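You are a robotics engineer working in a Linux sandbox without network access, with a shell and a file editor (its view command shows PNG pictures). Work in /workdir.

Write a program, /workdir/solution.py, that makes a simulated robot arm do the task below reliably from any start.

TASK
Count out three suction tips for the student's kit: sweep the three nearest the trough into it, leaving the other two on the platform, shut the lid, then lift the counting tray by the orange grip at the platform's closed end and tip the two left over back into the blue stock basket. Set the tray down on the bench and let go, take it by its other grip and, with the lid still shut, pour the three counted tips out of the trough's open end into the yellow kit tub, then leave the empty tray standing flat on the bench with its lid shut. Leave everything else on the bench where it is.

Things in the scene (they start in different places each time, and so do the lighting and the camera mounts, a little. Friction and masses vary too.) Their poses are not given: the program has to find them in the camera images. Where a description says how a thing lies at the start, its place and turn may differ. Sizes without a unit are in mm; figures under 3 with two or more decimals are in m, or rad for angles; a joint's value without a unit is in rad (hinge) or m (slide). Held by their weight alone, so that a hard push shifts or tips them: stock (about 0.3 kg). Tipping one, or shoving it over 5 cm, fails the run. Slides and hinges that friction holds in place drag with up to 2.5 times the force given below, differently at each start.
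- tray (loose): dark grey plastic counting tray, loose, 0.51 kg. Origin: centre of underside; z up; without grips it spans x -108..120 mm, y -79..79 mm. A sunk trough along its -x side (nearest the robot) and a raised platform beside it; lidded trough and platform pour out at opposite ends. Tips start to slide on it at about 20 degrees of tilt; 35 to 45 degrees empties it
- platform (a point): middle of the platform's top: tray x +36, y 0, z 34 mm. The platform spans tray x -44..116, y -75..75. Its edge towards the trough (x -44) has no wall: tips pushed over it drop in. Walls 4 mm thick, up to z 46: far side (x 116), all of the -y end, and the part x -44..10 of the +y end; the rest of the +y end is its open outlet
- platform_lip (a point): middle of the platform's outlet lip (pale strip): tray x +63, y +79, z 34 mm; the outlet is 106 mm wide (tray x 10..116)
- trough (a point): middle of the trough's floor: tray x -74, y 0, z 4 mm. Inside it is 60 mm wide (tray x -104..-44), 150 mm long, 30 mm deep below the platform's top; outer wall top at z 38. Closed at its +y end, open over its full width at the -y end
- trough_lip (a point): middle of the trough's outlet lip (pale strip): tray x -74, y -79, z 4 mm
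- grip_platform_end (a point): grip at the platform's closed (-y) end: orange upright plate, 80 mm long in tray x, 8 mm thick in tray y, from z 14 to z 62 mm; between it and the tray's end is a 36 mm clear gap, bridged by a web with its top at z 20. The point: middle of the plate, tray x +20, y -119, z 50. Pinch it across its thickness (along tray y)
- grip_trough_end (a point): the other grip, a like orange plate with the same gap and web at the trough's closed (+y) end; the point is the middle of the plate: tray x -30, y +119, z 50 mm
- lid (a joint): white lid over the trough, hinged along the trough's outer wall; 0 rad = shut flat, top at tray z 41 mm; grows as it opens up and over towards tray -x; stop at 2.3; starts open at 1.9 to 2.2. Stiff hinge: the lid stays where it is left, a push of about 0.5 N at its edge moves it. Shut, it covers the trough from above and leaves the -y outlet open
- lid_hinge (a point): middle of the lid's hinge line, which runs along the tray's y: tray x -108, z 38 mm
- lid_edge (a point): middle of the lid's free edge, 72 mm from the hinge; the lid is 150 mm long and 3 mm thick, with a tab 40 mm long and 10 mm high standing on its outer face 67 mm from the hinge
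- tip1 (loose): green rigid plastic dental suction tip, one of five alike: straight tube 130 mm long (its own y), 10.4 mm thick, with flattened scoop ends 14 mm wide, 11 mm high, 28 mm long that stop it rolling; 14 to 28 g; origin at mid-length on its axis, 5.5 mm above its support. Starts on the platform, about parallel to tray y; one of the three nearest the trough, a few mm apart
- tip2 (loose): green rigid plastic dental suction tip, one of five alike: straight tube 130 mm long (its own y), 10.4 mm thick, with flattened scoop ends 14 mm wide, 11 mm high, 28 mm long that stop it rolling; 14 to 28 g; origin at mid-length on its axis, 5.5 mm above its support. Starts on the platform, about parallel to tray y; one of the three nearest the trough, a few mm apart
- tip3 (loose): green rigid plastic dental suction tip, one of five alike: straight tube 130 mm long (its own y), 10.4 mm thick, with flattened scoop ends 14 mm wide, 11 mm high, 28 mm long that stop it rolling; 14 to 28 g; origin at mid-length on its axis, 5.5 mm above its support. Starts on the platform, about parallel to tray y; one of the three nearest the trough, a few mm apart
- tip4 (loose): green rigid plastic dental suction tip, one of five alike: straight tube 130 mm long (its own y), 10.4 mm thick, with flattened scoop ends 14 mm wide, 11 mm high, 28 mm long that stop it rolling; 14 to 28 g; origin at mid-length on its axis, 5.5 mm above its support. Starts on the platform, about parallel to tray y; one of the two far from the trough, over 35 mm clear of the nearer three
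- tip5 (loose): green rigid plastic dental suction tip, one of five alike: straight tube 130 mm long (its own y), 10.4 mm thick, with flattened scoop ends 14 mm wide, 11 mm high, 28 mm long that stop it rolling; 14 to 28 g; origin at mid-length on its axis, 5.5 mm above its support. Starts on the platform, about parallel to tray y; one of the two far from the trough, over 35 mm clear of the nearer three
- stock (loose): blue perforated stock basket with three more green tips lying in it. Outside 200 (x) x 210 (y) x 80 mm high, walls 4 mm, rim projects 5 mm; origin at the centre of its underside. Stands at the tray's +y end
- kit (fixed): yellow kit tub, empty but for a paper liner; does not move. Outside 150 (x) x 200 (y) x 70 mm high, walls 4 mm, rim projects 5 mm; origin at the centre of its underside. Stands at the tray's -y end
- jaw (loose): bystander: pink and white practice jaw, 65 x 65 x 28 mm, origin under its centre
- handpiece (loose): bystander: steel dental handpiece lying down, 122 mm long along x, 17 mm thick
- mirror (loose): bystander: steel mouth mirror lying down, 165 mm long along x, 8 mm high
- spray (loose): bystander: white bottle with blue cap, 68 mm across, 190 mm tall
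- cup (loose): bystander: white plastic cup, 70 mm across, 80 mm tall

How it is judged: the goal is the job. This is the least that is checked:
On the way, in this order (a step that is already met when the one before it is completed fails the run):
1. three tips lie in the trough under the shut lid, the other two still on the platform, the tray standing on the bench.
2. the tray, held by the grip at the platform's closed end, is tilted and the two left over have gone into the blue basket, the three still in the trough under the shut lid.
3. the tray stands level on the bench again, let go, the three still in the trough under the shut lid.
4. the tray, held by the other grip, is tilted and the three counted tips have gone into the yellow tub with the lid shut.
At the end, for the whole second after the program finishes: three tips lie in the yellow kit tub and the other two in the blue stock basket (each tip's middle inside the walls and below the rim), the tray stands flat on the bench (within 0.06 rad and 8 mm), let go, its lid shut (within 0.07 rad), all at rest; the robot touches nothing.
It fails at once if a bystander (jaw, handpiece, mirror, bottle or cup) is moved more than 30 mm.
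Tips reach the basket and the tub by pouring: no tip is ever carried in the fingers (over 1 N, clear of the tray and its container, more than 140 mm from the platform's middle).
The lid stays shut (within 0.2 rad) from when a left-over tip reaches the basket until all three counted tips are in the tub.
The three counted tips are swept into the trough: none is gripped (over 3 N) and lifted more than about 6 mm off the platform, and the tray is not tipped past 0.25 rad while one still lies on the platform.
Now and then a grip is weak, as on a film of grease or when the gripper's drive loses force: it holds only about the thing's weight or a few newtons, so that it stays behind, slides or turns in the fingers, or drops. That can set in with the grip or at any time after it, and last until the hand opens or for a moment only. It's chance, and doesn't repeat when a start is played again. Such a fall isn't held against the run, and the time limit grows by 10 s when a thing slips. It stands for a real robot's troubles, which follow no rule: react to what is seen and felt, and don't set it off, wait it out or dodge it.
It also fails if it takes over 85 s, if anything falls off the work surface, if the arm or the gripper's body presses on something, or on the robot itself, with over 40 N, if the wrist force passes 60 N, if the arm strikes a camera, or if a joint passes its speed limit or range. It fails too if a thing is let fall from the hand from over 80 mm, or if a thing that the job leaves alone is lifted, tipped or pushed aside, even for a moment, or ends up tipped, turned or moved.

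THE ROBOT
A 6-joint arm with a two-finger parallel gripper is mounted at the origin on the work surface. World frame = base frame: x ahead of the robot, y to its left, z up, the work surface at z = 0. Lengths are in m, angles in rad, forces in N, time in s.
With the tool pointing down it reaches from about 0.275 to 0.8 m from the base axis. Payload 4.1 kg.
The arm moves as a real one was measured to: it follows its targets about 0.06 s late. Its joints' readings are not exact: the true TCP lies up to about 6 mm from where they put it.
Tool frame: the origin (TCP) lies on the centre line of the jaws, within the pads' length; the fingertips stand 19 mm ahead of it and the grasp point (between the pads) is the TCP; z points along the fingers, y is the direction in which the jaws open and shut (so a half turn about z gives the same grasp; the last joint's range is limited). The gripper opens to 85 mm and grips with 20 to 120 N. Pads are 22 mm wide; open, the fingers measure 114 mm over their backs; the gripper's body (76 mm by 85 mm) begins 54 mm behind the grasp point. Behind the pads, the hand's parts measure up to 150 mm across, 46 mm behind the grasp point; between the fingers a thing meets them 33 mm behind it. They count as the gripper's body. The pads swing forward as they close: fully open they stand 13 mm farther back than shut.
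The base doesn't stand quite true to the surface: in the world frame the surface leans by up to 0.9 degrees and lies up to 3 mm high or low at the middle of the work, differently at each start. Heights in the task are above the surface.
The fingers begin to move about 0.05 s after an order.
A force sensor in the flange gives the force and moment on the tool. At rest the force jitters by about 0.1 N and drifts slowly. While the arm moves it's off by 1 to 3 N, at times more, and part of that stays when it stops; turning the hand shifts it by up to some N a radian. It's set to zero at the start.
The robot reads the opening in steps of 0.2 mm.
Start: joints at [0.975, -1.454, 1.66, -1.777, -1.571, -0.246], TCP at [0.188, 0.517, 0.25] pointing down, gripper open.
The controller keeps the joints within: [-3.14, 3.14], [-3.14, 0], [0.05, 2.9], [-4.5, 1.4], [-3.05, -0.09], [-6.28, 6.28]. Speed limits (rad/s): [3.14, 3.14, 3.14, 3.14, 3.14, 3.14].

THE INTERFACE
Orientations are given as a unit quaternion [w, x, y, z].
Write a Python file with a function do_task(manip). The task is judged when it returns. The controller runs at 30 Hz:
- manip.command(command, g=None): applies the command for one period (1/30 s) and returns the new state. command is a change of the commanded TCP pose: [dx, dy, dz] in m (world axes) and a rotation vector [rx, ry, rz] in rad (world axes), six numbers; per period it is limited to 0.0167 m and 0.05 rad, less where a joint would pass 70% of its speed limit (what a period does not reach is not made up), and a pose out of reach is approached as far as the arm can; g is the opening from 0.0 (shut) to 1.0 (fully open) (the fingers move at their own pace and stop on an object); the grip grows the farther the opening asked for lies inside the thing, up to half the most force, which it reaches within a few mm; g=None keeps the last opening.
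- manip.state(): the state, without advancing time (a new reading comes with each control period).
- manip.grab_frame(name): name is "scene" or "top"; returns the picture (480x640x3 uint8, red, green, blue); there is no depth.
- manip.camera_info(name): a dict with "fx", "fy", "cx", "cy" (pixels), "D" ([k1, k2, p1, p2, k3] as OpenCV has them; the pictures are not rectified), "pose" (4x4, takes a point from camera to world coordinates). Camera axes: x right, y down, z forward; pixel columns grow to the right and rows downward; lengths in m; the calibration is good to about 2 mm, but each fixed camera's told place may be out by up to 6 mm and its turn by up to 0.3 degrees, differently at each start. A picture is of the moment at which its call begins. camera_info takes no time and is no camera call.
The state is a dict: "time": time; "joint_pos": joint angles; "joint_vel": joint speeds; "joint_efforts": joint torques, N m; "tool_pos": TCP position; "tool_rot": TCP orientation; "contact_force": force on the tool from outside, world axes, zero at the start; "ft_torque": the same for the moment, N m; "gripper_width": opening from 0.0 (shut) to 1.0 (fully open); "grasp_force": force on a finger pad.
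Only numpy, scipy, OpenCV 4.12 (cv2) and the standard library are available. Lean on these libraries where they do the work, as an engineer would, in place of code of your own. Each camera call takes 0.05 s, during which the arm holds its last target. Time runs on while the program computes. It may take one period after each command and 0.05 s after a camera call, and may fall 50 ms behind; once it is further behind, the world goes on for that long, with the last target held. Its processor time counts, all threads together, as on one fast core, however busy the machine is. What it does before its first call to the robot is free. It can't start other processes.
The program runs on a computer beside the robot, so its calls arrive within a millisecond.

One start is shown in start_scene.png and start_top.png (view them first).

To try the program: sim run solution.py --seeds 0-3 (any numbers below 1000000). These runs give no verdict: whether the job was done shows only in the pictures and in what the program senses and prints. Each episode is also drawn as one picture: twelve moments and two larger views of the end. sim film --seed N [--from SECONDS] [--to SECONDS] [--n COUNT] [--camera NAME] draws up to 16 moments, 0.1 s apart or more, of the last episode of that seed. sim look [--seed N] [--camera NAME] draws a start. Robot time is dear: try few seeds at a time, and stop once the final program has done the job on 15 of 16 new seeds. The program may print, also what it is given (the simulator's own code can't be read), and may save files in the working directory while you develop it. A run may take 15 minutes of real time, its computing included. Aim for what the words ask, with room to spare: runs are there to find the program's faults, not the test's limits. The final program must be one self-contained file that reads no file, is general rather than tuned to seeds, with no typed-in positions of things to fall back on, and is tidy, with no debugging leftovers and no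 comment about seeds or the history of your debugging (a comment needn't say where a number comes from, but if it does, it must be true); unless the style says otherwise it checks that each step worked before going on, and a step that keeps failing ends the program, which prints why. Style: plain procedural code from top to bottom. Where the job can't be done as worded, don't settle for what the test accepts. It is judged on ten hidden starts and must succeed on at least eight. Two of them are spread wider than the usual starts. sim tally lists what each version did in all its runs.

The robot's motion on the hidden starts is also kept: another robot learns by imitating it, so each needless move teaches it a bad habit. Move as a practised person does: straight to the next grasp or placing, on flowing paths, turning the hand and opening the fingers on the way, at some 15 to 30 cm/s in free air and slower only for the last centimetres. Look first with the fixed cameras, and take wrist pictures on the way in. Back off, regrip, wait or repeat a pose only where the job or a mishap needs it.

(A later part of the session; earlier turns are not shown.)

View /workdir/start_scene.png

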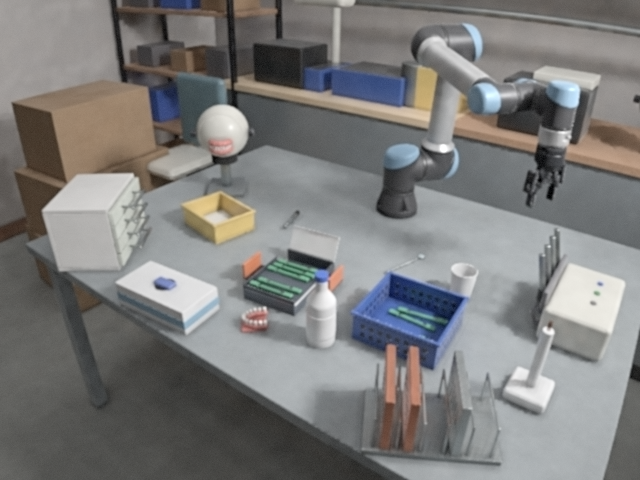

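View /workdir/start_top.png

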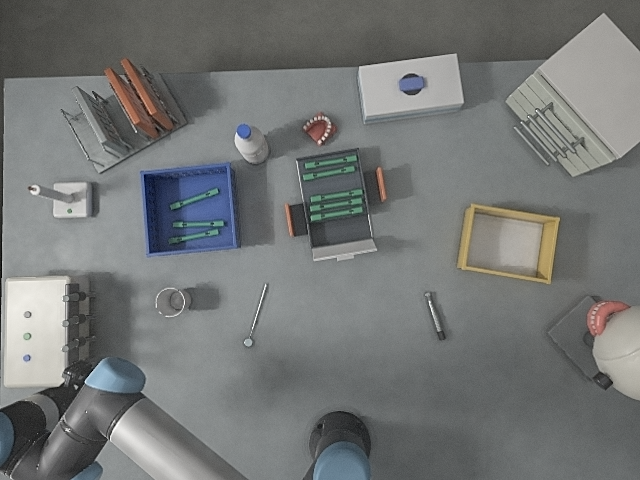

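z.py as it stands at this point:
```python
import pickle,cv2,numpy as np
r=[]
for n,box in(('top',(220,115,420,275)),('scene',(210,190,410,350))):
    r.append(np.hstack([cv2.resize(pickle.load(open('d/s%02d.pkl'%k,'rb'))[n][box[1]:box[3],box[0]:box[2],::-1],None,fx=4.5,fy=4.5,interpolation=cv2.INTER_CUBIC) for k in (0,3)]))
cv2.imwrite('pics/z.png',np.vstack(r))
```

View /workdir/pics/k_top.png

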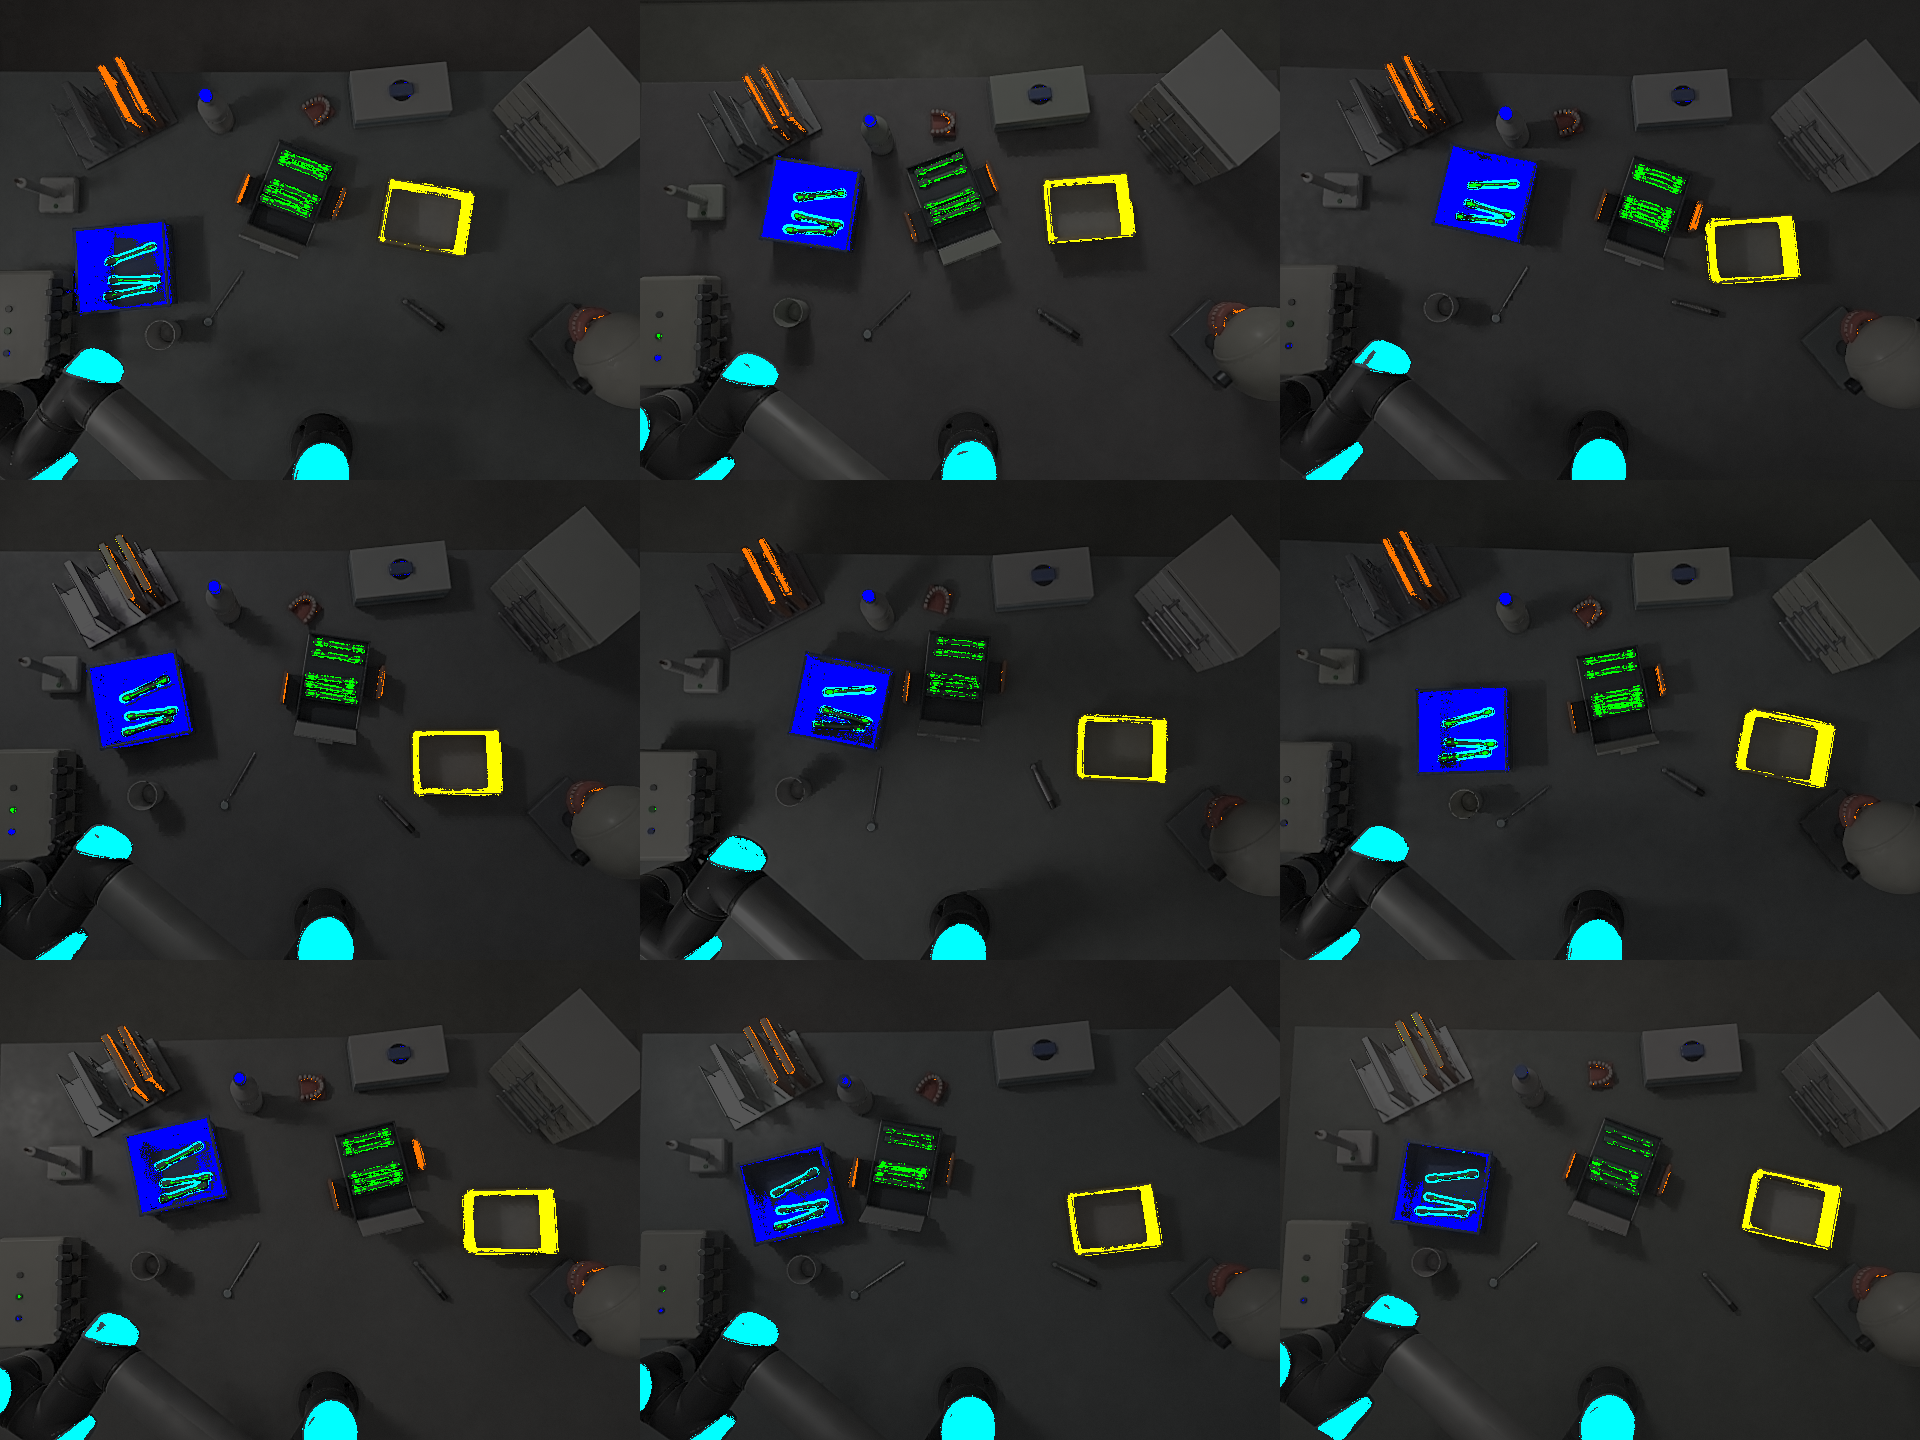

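```bash
cd /workdir; cat > ch.py <<'E'
import pickle,cv2,numpy as np
def chroma(im):
    f=im.astype(np.float32); m=np.median(f[::4,::4].reshape(-1,3),0); f*=120/m
    y=cv2.cvtColor(f,cv2.COLOR_RGB2YCrCb); cr,cb=y[...,1]-.5,y[...,2]-.5
    return np.degrees(np.arctan2(cr,cb))%360,np.hypot(cr,cb),m
for n in('top','scene'):
  for k in range(16):
    im=pickle.load(open('d/s%02d.pkl'%k,'rb'))[n]; a,m,md=chroma(im)
    N,l,st,c=cv2.connectedComponentsWithStats((m>14).astype(np.uint8))
    if k in(1,6,15) :
      print(n,k,md)
      for i in range(1,N):
        if st[i,4]>40 and (n=='top' or c[i,1]>190): print('  ',c[i].round(),st[i,4],np.percentile(a[l==i],[10,50,90]).round(),np.percentile(m[l==i],[50,90]).round())
out=[]
for k in (0,1,6,15):
    im=pickle.load(open('d/s%02d.pkl'%k,'rb'))['top']; a,m,md=chroma(im)
    out.append(cv2.cvtColor(np.dstack([a/2,a*0+255,np.clip(m*6,0,255)]).astype(np.uint8),cv2.COLOR_HSV2BGR)[60:330,60:540])
cv2.imwrite('pics/z.png',cv2.resize(np.vstack([np.hstack(out[:2]),np.hstack(out[2:])]),None,fx=2,fy=2,interpolation=0))
E
python3 ch.py
```

View /workdir/pics/z.png

```text
top 1 [131. 130. 128.]
   [138.  95.] 667 [123. 127. 130.] [29. 43.]
   [120. 100.] 586 [125. 126. 129.] [29. 40.]
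   [400.  93.] 260 [335. 336. 337.] [28. 33.]
   [229. 119.] 179 [333. 335. 336.] [34. 45.]
   [302. 123.] 464 [112. 113. 116.] [24. 37.]
   [298. 164.] 220 [258. 260. 262.] [18. 23.]
   [170. 204.] 7659 [305. 333. 335.] [24. 35.]
   [352. 176.] 184 [124. 126. 127.] [25. 33.]
   [310. 173.] 153 [260. 261. 265.] [18. 24.]
   [451. 205.] 2445 [151. 153. 155.] [26. 34.]
   [283. 182.] 59 [259. 261. 265.] [19. 24.]
   [311. 200.] 489 [258. 260. 265.] [18. 24.]
   [316. 212.] 241 [259. 260. 262.] [18. 24.]
   [270. 227.] 166 [125. 126. 127.] [25. 32.]
   [583. 315.] 719 [112. 113. 115.] [27. 37.]
   [110. 370.] 1347 [312. 313. 313.] [23. 25.]
   [  3. 425.] 247 [312. 312. 313.] [20. 23.]
   [329. 462.] 1762 [312. 313. 313.] [21. 23.]
   [ 74. 471.] 402 [312. 313. 314.] [21. 23.]
top 6 [106. 107. 105.]
   [131.  98.] 1736 [118. 124. 126.] [23. 31.]
   [403.  95.] 276 [339. 340. 341.] [25. 28.]
   [228. 116.] 178 [336. 337. 339.] [32. 41.]
   [298. 121.] 434 [111. 112. 113.] [28. 38.]
   [300. 160.] 44 [260. 261. 265.] [17. 21.]
   [328. 163.] 136 [260. 262. 264.] [17. 20.]
   [311. 173.] 148 [261. 263. 265.] [17. 21.]
   [200. 220.] 7543 [314. 335. 337.] [24. 37.]
   [339. 176.] 42 [260. 261. 263.] [17. 21.]
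   [363. 195.] 136 [125. 127. 128.] [21. 26.]
   [266. 206.] 160 [124. 126. 127.] [23. 29.]
   [293. 203.] 144 [258. 261. 264.] [17. 21.]
   [314. 197.] 73 [261. 262. 263.] [16. 18.]
   [317. 205.] 57 [261. 263. 263.] [16. 17.]
   [313. 213.] 64 [261. 263. 264.] [16. 17.]
   [486. 268.] 2643 [150. 152. 152.] [26. 35.]
   [581. 329.] 651 [111. 112. 114.] [23. 30.]
   [ 94. 377.] 1058 [314. 315. 317.] [22. 27.]
   [317. 466.] 1390 [315. 316. 316.] [24. 25.]
   [ 65. 471.] 419 [315. 315. 317.] [19. 21.]
top 15 [127. 128. 122.]
   [151.  84.] 390 [126. 138. 161.] [17. 21.]
   [132.  88.] 374 [125. 137. 165.] [17. 20.]
   [412.  90.] 260 [340. 341. 343.] [26. 30.]
   [319. 114.] 381 [109. 110. 112.] [25. 35.]
   [241. 111.] 168 [340. 340. 342.] [30. 38.]
   [348. 176.] 65 [266. 267. 268.] [16. 17.]
   [329. 179.] 41 [263. 266. 268.] [18. 21.]
   [163. 229.] 7078 [306. 336. 339.] [22. 32.]
   [367. 182.] 45 [263. 265. 268.] [18. 21.]
   [347. 186.] 75 [266. 267. 268.] [17. 18.]
   [288. 205.] 159 [120. 121. 123.] [23. 28.]
   [366. 192.] 44 [263. 266. 268.] [18. 21.]
   [317. 199.] 43 [263. 265. 269.] [18. 21.]
   [337. 206.] 81 [265. 267. 269.] [17. 18.]
   [314. 207.] 43 [263. 264. 266.] [18. 21.]
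   [384. 219.] 171 [118. 120. 123.] [24. 30.]
   [516. 246.] 2544 [148. 150. 151.] [25. 33.]
   [333. 214.] 68 [266. 267. 268.] [16. 18.]
   [355. 213.] 47 [263. 265. 269.] [18. 21.]
   [315. 216.] 51 [263. 264. 267.] [18. 21.]
   [334. 223.] 78 [266. 267. 268.] [17. 18.]
   [352. 221.] 45 [263. 265. 268.] [18. 21.]
   [587. 320.] 720 [109. 111. 113.] [26. 34.]
   [110. 351.] 1205 [318. 319. 320.] [21. 25.]
   [  3. 398.] 235 [317. 318. 319.] [17. 20.]
   [327. 459.] 2044 [318. 318. 319.] [20. 21.]
   [ 63. 460.] 916 [317. 318. 319.] [20. 22.]
scene 1 [128. 126. 125.]
   [219. 230.] 3002 [154. 155. 156.] [31. 36.]
   [257. 266.] 201 [123. 125. 126.] [22. 28.]
   [300. 275.] 1403 [261. 266. 331.] [21. 31.]
   [346. 270.] 152 [122. 124. 125.] [22. 26.]
   [416. 309.] 6836 [313. 333. 335.] [32. 40.]
   [168. 275.] 198 [330. 335. 336.] [26. 34.]
   [ 88. 293.] 196 [137. 137. 138.] [17. 17.]
   [170. 304.] 563 [307. 310. 312.] [17. 21.]
   [256. 323.] 449 [110. 111. 113.] [26. 36.]
   [395. 384.] 817 [121. 125. 126.] [20. 29.]
   [419. 385.] 844 [122. 124. 126.] [21. 28.]
scene 6 [108. 108. 106.]
   [235. 206.] 2444 [150. 153. 154.] [28. 38.]
   [263. 255.] 289 [125. 126. 127.] [25. 31.]
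   [400. 293.] 6432 [323. 335. 337.] [22. 34.]
   [308. 270.] 546 [259. 263. 338.] [17. 36.]
   [337. 278.] 218 [116. 123. 125.] [24. 31.]
   [275. 275.] 78 [262. 264. 268.] [16. 18.]
   [171. 275.] 176 [338. 339. 340.] [25. 33.]
   [206. 305.] 225 [313. 314. 316.] [19. 21.]
   [260. 326.] 421 [110. 111. 112.] [23. 32.]
   [392. 382.] 969 [120. 124. 125.] [22. 36.]
   [415. 382.] 1021 [118. 123. 125.] [23. 36.]
scene 15 [131. 129. 127.]
   [218. 204.] 2228 [154. 156. 157.] [27. 32.]
   [ 14. 218.] 289 [129. 130. 131.] [16. 17.]
   [274. 240.] 343 [123. 124. 125.] [32. 40.]
   [305. 256.] 522 [263. 266. 270.] [18. 21.]
   [276. 266.] 349 [266. 269. 273.] [17. 20.]
   [449. 305.] 7046 [320. 333. 334.] [30. 38.]
   [332. 274.] 468 [117. 124. 339.] [32. 47.]
   [172. 272.] 192 [336. 337. 337.] [25. 32.]
   [185. 302.] 411 [312. 313. 314.] [16. 18.]
   [251. 321.] 413 [110. 111. 111.] [24. 33.]
   [395. 384.] 745 [123. 124. 125.] [19. 27.]
   [419. 387.] 785 [123. 124. 125.] [20. 27.]
```

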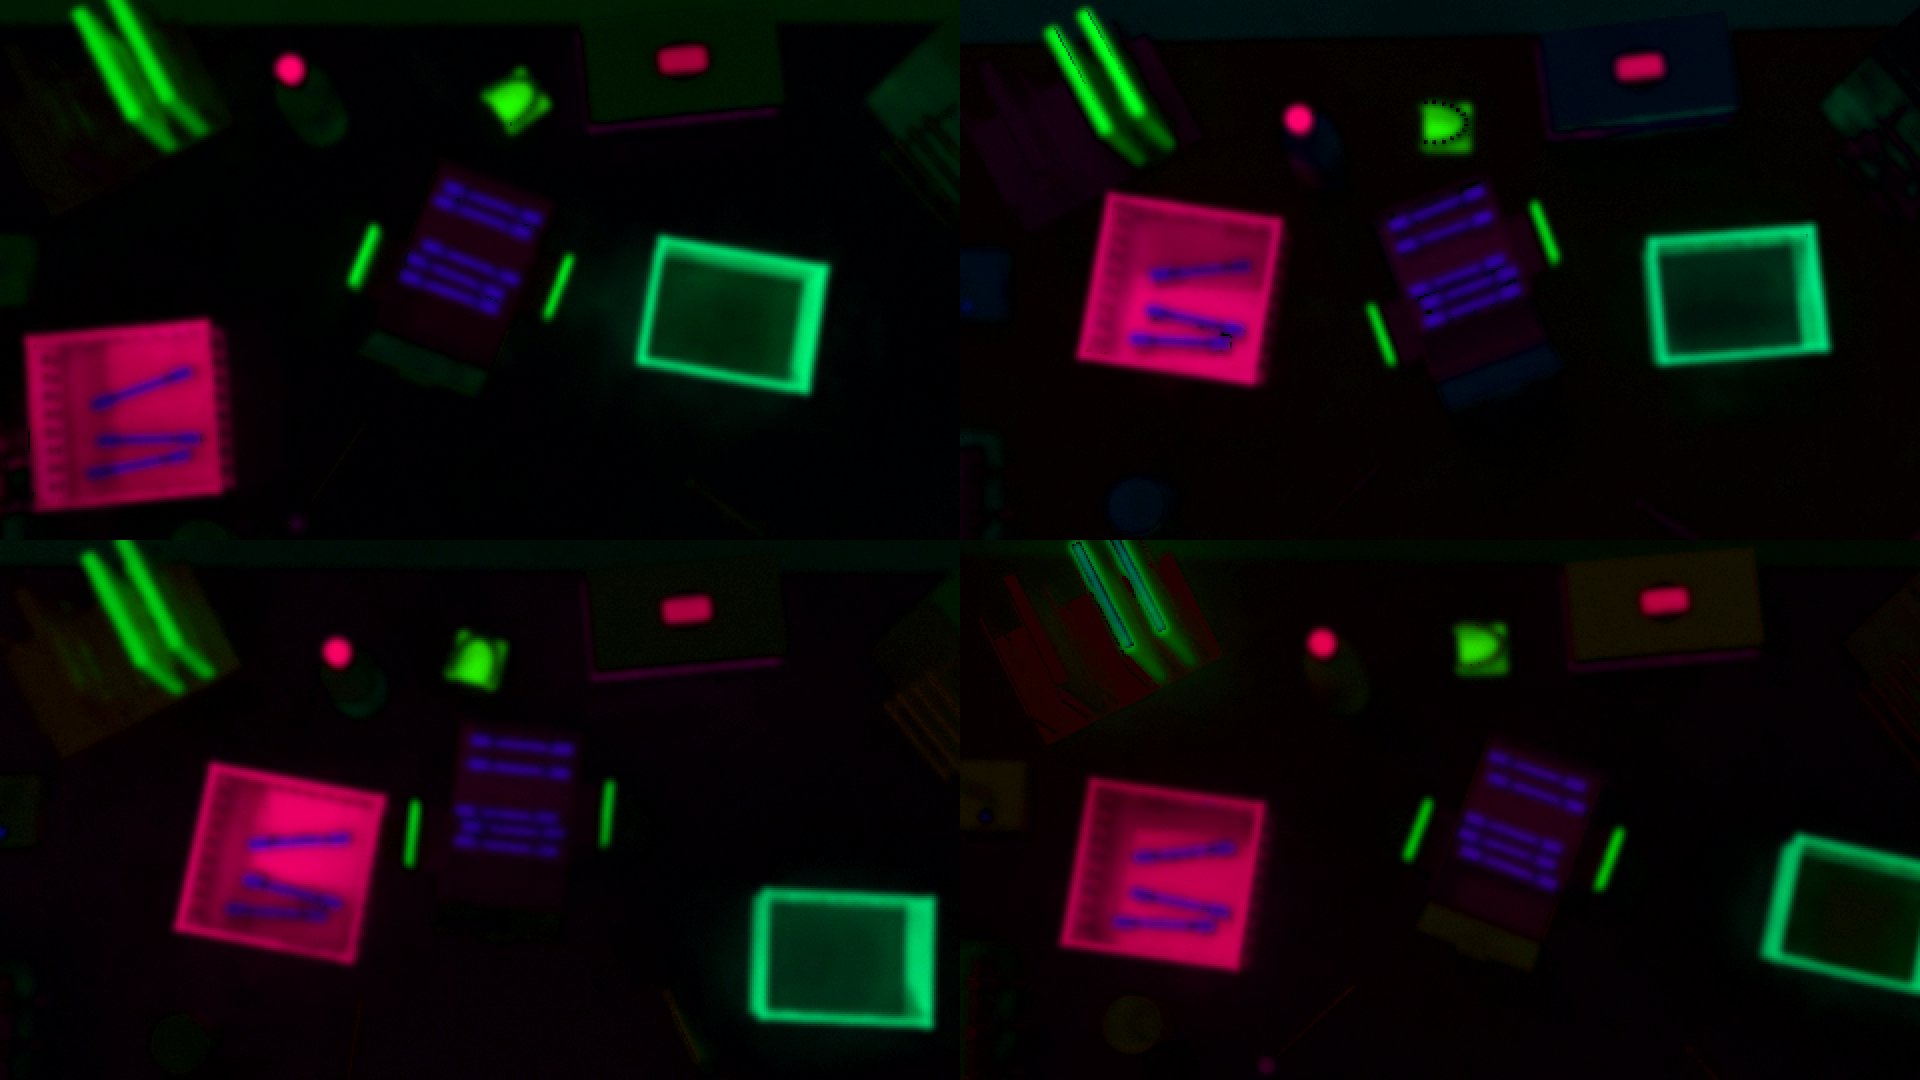

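```bash
cd /workdir; cat > core.py <<'E'
import itertools
import cv2
import numpy as np
from scipy.optimize import least_squares
from scipy.signal import find_peaks
from scipy.spatial.transform import Rotation
DT=1/30
def box(x0,x1,y0,y1,z0,z1):
    return np.array(list(itertools.product((x0,x1),(y0,y1),(z0,z1))))/1000.
STOCK=np.vstack([box(-100,100,-105,105,0,80),box(-105,105,-110,110,77,80)])
KIT=np.vstack([box(-75,75,-100,100,0,70),box(-80,80,-105,105,67,70)])
GRIPS=np.array([[.02,-.119,.05],[-.03,.119,.05]])
HUES=dict(orange=(116,136),yellow=(141,170),green=(235,290),sky=(300,326),blue=(326,355))
def rot(p): return Rotation.from_euler('xyz',p[3:])
def place(pose,p): return rot(pose).apply(p)+pose[:3]
def local(pose,p): return rot(pose).inv().apply(p-pose[:3])
def flat(x,y,a): return np.array([x,y,0,0,0,a])
def view(im,c):
    f=im.astype(np.float32); f*=120/np.median(f[::8,::8].reshape(-1,3),0).astype(np.float32)
    y,cr,cb=cv2.split(cv2.cvtColor(f,cv2.COLOR_RGB2YCrCb))
    m,a=cv2.cartToPolar(cb-.5,cr-.5,angleInDegrees=True)
    return dict(im=im,luma=y,hue=a,chroma=m,T=c['pose'],D=np.array(c['D']),K=np.array([[c['fx'],0,c['cx']],[0,c['fy'],c['cy']],[0,0,1]]))
def project(v,p):
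    T=v['T']; q=(np.reshape(p,(-1,3))-T[:3,3])@T[:3,:3]
    n=q[:,:2]/q[:,2:]; n=n*(1+v['D'][0]*(n**2).sum(1,keepdims=True))
    return n*np.diag(v['K'])[:2]+v['K'][:2,2]
def back(v,px,z):
    n=cv2.undistortPoints(np.reshape(px,(-1,1,2)).astype(float),v['K'],v['D'])[:,0]
    r=np.c_[n,np.ones(len(n))]@v['T'][:3,:3].T; o=v['T'][:3,3]
    return o+r*((z-o[2])/r[:,2:])
def colour(v,c):
    lo,hi=HUES[c]; return v['chroma']*((v['hue']>lo)&(v['hue']<hi))
def blobs(v,c,least,level=12):
    cs=cv2.findContours((colour(v,c)>level).astype(np.uint8),cv2.RETR_EXTERNAL,cv2.CHAIN_APPROX_NONE)[0]
    return sorted([k[:,0] for k in cs if cv2.contourArea(k)>least],key=cv2.contourArea,reverse=True)
def middle(k):
    m=cv2.moments(k); return np.array([m['m10'],m['m01']])/m['m00']
def find_box(v,c,model):
    k=blobs(v,c,1500)[0]
    hull=cv2.convexHull(k); ed=np.zeros((480,640),np.uint8); cv2.polylines(ed,[hull],True,1); pts=np.argwhere(ed)[::3,::-1].astype(float)
    (x,y),_,a=cv2.minAreaRect(back(v,k,model[:,2].max())[:,:2].astype(np.float32))
    a=np.radians((a+45)%90-45)
    def res(p):
        h=cv2.convexHull(project(v,place(flat(*p),model)).astype(np.float32))
        return [cv2.pointPolygonTest(h,tuple(q),True) for q in pts]
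    r=least_squares(lambda d:res(np.array([x,y,a])+d-1),np.ones(3),diff_step=3e-4,loss='soft_l1',max_nfev=10)
    return flat(*(np.array([x,y,a])+r.x-1)),np.std(r.fun)
def find_tray(v):
    c=[]
    for k in blobs(v,'orange',40):
        _,s,_=cv2.minAreaRect(back(v,k,.05)[:,:2].astype(np.float32))
        if .065<max(s)<.1 and min(s)<.03: c.append(back(v,middle(k),.048)[0])
    a,b=min(((a,b) for a,b in itertools.permutations(c,2) if b[1]>a[1]),key=lambda p:abs(np.linalg.norm(p[1]-p[0])-.2432))
    d,g=b-a,GRIPS[1]-GRIPS[0]
    yaw=np.arctan2(d[1],d[0])-np.arctan2(g[1],g[0])
    o=(a+b)/2-place(flat(0,0,yaw),GRIPS.mean(0))
    return flat(o[0],o[1],yaw),np.linalg.norm(d)
def sample(v,img,pose,xs,ys,z):
    g=np.stack(np.meshgrid(xs,ys,[z],indexing='ij'),-1).reshape(-1,3)
    px=project(v,place(pose,g)).astype(np.float32).reshape(len(xs),len(ys),2)
    return cv2.remap(img,px,None,cv2.INTER_LINEAR)
def find_tips(v,tray):
    xs=np.arange(-.05,.122,.0005)
    p=sample(v,colour(v,'green'),tray,xs,np.arange(-.03,.031,.003),.04).mean(1)
    i=find_peaks(p,height=7,prominence=1.5,distance=18)[0]
    return xs[i],p[i]
DOWN=Rotation.from_euler('x',np.pi)
def tool(s):
    R=Rotation.from_quat(np.roll(s['tool_rot'],-1))*DOWN.inv()
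    return np.r_[s['tool_pos'],R.as_euler('xyz')]
def move(m,aim,legs,stop=None,smooth=11):
    pts=[aim.copy()]; gs=[None]
    for p,v,g in legs:
        d=p-pts[-1]; n=max(1,int(np.ceil(max(np.linalg.norm(d[:3])/v,np.linalg.norm(d[3:])/(4*v))/DT)))
        pts+=list(pts[-1]+d*np.arange(1,n+1)[:,None]/n); gs+=[g]*n
    w=np.hanning(smooth+2)[1:-1]; w/=w.sum()
    P=np.pad(np.array(pts),((smooth-1,smooth-1),(0,0)),'edge')
    P=np.stack([np.convolve(c,w,'valid') for c in P.T],1)
    gs=[None]*(smooth//2)+gs+[None]*(smooth//2)
    for p,g in zip(P[1:],gs[1:]):
        s=m.command(np.r_[p[:3]-aim[:3],(rot(p)*rot(aim).inv()).as_rotvec()],g); aim[:]=p
        if stop and stop(s): return True
    return False
def hold(m,t,g=None):
    for _ in range(int(round(t/DT))): s=m.command(np.zeros(6),g)
    return s
def at(tray,x,y,z): return np.r_[place(tray,[x,y,z]),tray[3:]]
E
cat > t1.py <<'E'
from core import *
import pickle,time
np.set_printoptions(precision=3,suppress=True,linewidth=200)
for k in range(16):
    o=pickle.load(open('d/s%02d.pkl'%k,'rb')); t0=time.time(); v=view(o['top'],o['top_i'])
    t,d=find_tray(v); b,e=find_box(v,'blue',STOCK); y,e2=find_box(v,'yellow',KIT); x,h=find_tips(v,t)
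    gaps=[]
    for c,g,hx,hy in((y,GRIPS[0],.08,.105),(b,GRIPS[1],.105,.11)):
        q=np.abs(local(c,place(t,g)))[:2]-[hx,hy]; gaps.append(np.linalg.norm(np.maximum(q,0)))
    print(k,t[[0,1,5]],'%.4f'%d,b[[0,1,5]],'%.1f'%e,y[[0,1,5]],'%.1f'%e2,x*1000,h.min().round(),np.array(gaps),'%.2f'%(time.time()-t0))
E
python3 t1.py
```

```text
0 [ 0.622  0.074 -0.367] 0.2448 [0.443 0.482 0.088] 0.9 [ 0.559 -0.255 -0.188] 0.4 [-33.5 -12.5  10.5  69.5  90.5] 19.0 [0.109 0.203] 0.04
1 [0.604 0.04  0.335] 0.2432 [ 0.596  0.388 -0.166] 0.8 [ 0.576 -0.302  0.065] 0.4 [-34.5 -11.5   9.   67.   98.5] 18.0 [0.126 0.142] 0.03
2 [ 0.59  -0.118 -0.323] 0.2428 [ 0.618  0.293 -0.197] 0.6 [ 0.491 -0.377  0.085] 0.5 [-33.5 -12.   10.   71.   95. ] 21.0 [0.029 0.177] 0.02
3 [0.562 0.063 0.063] 0.2439 [ 0.501  0.387 -0.236] 1.0 [ 0.559 -0.374  0.084] 0.4 [-33.5 -10.   11.   69.5  92. ] 20.0 [0.211 0.086] 0.02
4 [ 0.587 -0.026 -0.174] 0.2421 [0.549 0.451 0.185] 0.8 [ 0.385 -0.325 -0.005] 0.3 [-35.5 -13.5   9.5  67.5  96.5] 19.0 [0.141 0.244] 0.02
5 [ 0.557  0.075 -0.32 ] 0.2431 [ 0.436  0.442 -0.08 ] 1.0 [ 0.459 -0.385  0.216] 0.4 [-34.  -11.    9.   70.   97.5] 19.0 [0.223 0.13 ] 0.02
6 [ 0.61   0.015 -0.089] 0.2452 [ 0.549  0.295 -0.172] 0.7 [ 0.441 -0.398 -0.036] 0.4 [-35.  -13.5   5.5  64.5  95. ] 15.0 [0.212 0.04 ] 0.02
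7 [ 0.625 -0.034 -0.212] 0.2438 [0.45  0.474 0.069] 1.0 [ 0.453 -0.411 -0.247] 0.4 [-34.5 -11.    8.5  71.   93.5] 21.0 [0.186 0.288] 0.02
8 [ 0.561 -0.042  0.212] 0.2427 [0.467 0.331 0.061] 0.7 [ 0.443 -0.467 -0.179] 0.5 [-32.  -12.5   9.   68.5 101.5] 18.0 [0.233 0.155] 0.02
9 [ 0.579 -0.131  0.206] 0.2414 [0.607 0.368 0.207] 0.4 [ 0.448 -0.461 -0.01 ] 0.4 [-32.5 -13.    8.   68.   94. ] 20.0 [0.147 0.26 ] 0.02
10 [ 0.609 -0.08  -0.276] 0.2427 [ 0.522  0.346 -0.087] 0.8 [ 0.479 -0.373  0.182] 0.4 [-34.  -12.5   9.5  66.5  92.5] 20.0 [0.08  0.184] 0.02
11 [ 0.6   -0.073 -0.358] 0.2434 [0.496 0.434 0.19 ] 1.0 [ 0.439 -0.449 -0.203] 0.4 [-35.  -10.5  10.   69.  101.5] 18.0 [0.175 0.291] 0.02
12 [ 0.558  0.05  -0.246] 0.2437 [ 0.569  0.383 -0.049] 0.9 [ 0.472 -0.302  0.139] 0.4 [-33.5  -9.5   9.   69.5  99.5] 18.0 [0.117 0.1  ] 0.02
13 [ 0.582  0.161 -0.174] 0.2448 [0.518 0.439 0.235] 0.9 [ 0.45  -0.364  0.11 ] 0.4 [-34.5  -9.5   9.   70.   94.5] 16.0 [0.298 0.054] 0.02
14 [ 0.611 -0.024  0.276] 0.2437 [ 0.445  0.376 -0.168] 0.8 [ 0.472 -0.461  0.239] 0.4 [-32.5 -11.   11.5  68.5  97. ] 20.0 [0.249 0.168] 0.02
15 [ 0.566 -0.013 -0.347] 0.2436 [ 0.516  0.423 -0.13 ] 1.1 [ 0.478 -0.444 -0.212] 0.4 [-33.5 -11.5  10.   68.   94.5] 16.0 [0.214 0.193] 0.02
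```

```bash
cd /workdir; mkdir -p p; cat core.py > probe.py; cat >> probe.py <<'E'
import pickle,os
def do_task(m):
    np.set_printoptions(precision=4,suppress=True,linewidth=200)
    rec={}
    def look(n,tag):
        s=m.state(); im=m.grab_frame(n); rec[tag+n]=(im,m.camera_info(n),s); return view(im,m.camera_info(n))
    v=look('top','0'); look('scene','0'); t,_=find_tray(v); x,_=find_tips(v,t); aim=tool(m.state())
    gx=(x[2]+x[3])/2
    up=at(t,gx,0,.13); mid=(aim+up)/2; mid[2]=.25
    move(m,aim,[(mid,.3,.5),(up,.3,None),(at(t,gx,0,.085),.2,None)])
    print('lag',tool(m.state())-aim); hold(m,.1)
    look('top','1'); look('scene','1'); s=m.state(); f0=s['contact_force']; print('rest',tool(s)-aim,f0,s['gripper_width'])
    log=[]
    def st(s): log.append(np.r_[s['tool_pos'][2],aim[2],s['contact_force']-f0]); return s['contact_force'][2]-f0[2]>4
    move(m,aim,[(at(t,gx,0,.066),.08,None),(at(t,gx,0,.035),.025,None)],st,5)
    for i in range(4): st(m.command(np.zeros(6)))
    print(np.array(log)[-8:]); z=m.state()['tool_pos'][2]+.003
    move(m,aim,[(at(t,gx,0,z),.1,None)],None,3)
    e=x[3]-.0052-.011+.008
    move(m,aim,[(at(t,e,0,z),.03,None)]); hold(m,.1); ex=local(t,m.state()['tool_pos'])[0]
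    move(m,aim,[(at(t,e-.006,0,z),.05,None),(at(t,e-.006,0,.12),.2,.36),(at(t,.02,-.119,.12),.2,None),(at(t,.02,-.119,.05),.1,None)])
    hold(m,.7,0); s=m.state(); print('grip',s['gripper_width']*85,s['grasp_force'],s['contact_force']-f0); gy=s['tool_pos']
    move(m,aim,[(at(t,.02,-.119,.06),.05,None)]); hold(m,.3); s=m.state(); print('lift',s['gripper_width']*85,s['grasp_force'],s['contact_force']-f0,s['ft_torque'])
    move(m,aim,[(at(t,.02,-.119,.05),.05,None)])
    hold(m,.4,.36)
    move(m,aim,[(at(t,.02,-.119,.15),.2,None),(at(t,-.1,-.25,.22),.3,None)])
    v=look('top','2'); t2,_=find_tray(v); x2,_=find_tips(v,t2)
    xs=local(t,place(t2,[x2[3],0,0]))[0]
    rec['err']=np.array([xs-(ex+.0162),local(t2,gy)[1]*-1-.119]); rec['t']=t
    print('seen minus robot: x %.1f y %.1f'%tuple(rec['err']*1000),'moved',xs-x[3],t2-t)
    pickle.dump(rec,open('p/%02d.pkl'%len(os.listdir('p')),'wb'))
E
sim run probe.py --seeds 0-1
```

```text
seed 0: ran (12.88 s)
  peaks (forces smoothed over 0.04 s; joint_speed as a share of its limit): {'wrist_N': 21.85, 'joint_speed': 0.19}
  printed:
    lag [-0.0002 -0.     -0.0002 -0.0003  0.0011 -0.0001]
    rest [ 0.     -0.     -0.     -0.      0.0001  0.    ] [ 5.3849 -7.4398 -0.2046] 0.5000702576112412
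    [[  0.0574   0.0562  -0.2567  -0.3103   0.1568]
     [  0.0566   0.0554  -0.1936  -0.5587  -0.0695]
     [  0.0557   0.0546  -0.7165   0.056   -0.1647]
     [  0.055    0.0538  -5.9283   0.4416  16.3327]
     [  0.0548   0.0538 -12.8308   0.1067  22.9872]
     [  0.0549   0.0538 -12.6441  -0.1323  21.2286]
     [  0.0549   0.0538  -6.299   -0.1684  16.5933]
     [  0.055    0.0538  -8.829   -0.2541  16.7229]]
    grip 7.1384074941451985 58.51105034351349 [-1.9913 -0.0872  2.6165]
    lift 7.1384074941451985 58.489195704460144 [-0.2945  0.0728 -6.0192] [-0.9653 -0.0696 -0.0807]
    seen minus robot: x 10.0 y 0.1 moved 0.01796030700704211 [ 0.0015 -0.0001  0.      0.      0.     -0.0147]
seed 1: ran (13.08 s)
  peaks (forces smoothed over 0.04 s; joint_speed as a share of its limit): {'wrist_N': 23.29, 'joint_speed': 0.19}
  printed:
    lag [-0.0002 -0.     -0.0001  0.0005  0.0009 -0.0001]
    rest [-0.     -0.     -0.      0.0001  0.0001 -0.    ] [-4.0104 -0.5482  0.5593] 0.5000702576112412
    [[  0.0525   0.0513   0.6219   0.488   -0.3571]
     [  0.0517   0.0505   0.1848   0.2102  -0.8202]
     [  0.0508   0.0497   0.5794   0.0046  -0.5471]
     [  0.0501   0.0489  -4.7362   0.4393  16.6991]
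     [  0.0499   0.0489 -12.5231  -0.1714  24.9678]
     [  0.0499   0.0489 -11.6481  -0.4807  21.952 ]
     [  0.05     0.0489 -10.7561  -0.3104  19.6874]
     [  0.05     0.0489 -10.5444  -0.2229  18.7867]]
    grip 6.976170960187354 59.150508642196655 [-0.8044 -1.4997  3.1529]
    lift 6.976170960187354 58.344846367836 [ 0.5566 -0.2033 -6.2108] [-0.6378 -0.2764 -0.0028]
    seen minus robot: x 0.5 y 6.6 moved 0.008543380529644248 [ 0.0011  0.0076  0.      0.      0.     -0.0246]
seed 0 drawn, picture: /workdir/pics/film_18_0.png
seed 1 drawn, picture: /workdir/pics/film_18_1.png
2 run
```

```bash
cd /workdir; sim run probe.py --seeds 2-7 | grep -E "seed . *:|seen|lift"; cat > z.py <<'E'
import pickle,cv2,numpy as np
r=[]
for n,box in(('top',(170,40,470,300)),('scene',(150,90,450,350))):
    r.append(np.hstack([cv2.resize(pickle.load(open('p/%02d.pkl'%k,'rb'))['1'+n][0][box[1]:box[3],box[0]:box[2],::-1],None,fx=2.2,fy=2.2,interpolation=cv2.INTER_CUBIC) for k in (0,1,2)]))
cv2.imwrite('pics/z.png',np.vstack(r))
E
python3 z.py
```

View /workdir/pics/z.png

```text
seed 2: ran (13.58 s)
    lift 6.976170960187354 58.25528025627136 [-0.1616  0.0179 -6.3715] [-0.7085  0.0629 -0.0359]
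    seen minus robot: x 11.1 y -0.9 moved 0.019129403715735807 [ 0.0029 -0.0013  0.      0.      0.     -0.0229]
seed 3: ran (12.92 s)
    lift 6.976170960187354 58.359931111335754 [ 0.1484  0.63   -6.4739] [-0.7055 -0.1783 -0.0111]
    seen minus robot: x 4.3 y -7.2 moved 0.012305879213737436 [ 0.0037 -0.0065  0.      0.      0.     -0.0172]
seed 4: ran (12.82 s)
    lift 7.1384074941451985 58.5236781835556 [ 0.1315 -0.4922 -6.3627] [-0.5991  0.0976 -0.0444]
    seen minus robot: x -0.2 y -4.8 moved 0.007769356309398873 [ 0.0008 -0.0049  0.      0.      0.     -0.0234]
seed 5: ran (13.28 s)
    lift 6.976170960187354 58.27417552471161 [ 0.5093  0.7199 -6.2093] [-0.7892 -0.2109 -0.1267]
    seen minus robot: x 1.8 y -3.5 moved 0.00975077952311755 [ 0.0017 -0.0033  0.      0.      0.     -0.0192]
seed 6: ran (13.12 s)
    lift 7.1384074941451985 58.42660188674927 [ 0.0026  0.0606 -6.3716] [-0.8498 -0.1053  0.1799]
    seen minus robot: x -0.4 y -6.0 moved 0.007637570994415602 [-0.0013 -0.0053  0.      0.      0.     -0.0191]
seed 7: ran (13.25 s)
    lift 7.7873536299765815 13.18162813782692 [-0.0862  0.1686 -0.9608] [ 0.1318 -0.045   0.1082]
    seen minus robot: x 2.9 y -4.9 moved 0.010939320901740296 [-0.     -0.0047  0.      0.      0.     -0.0085]
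```

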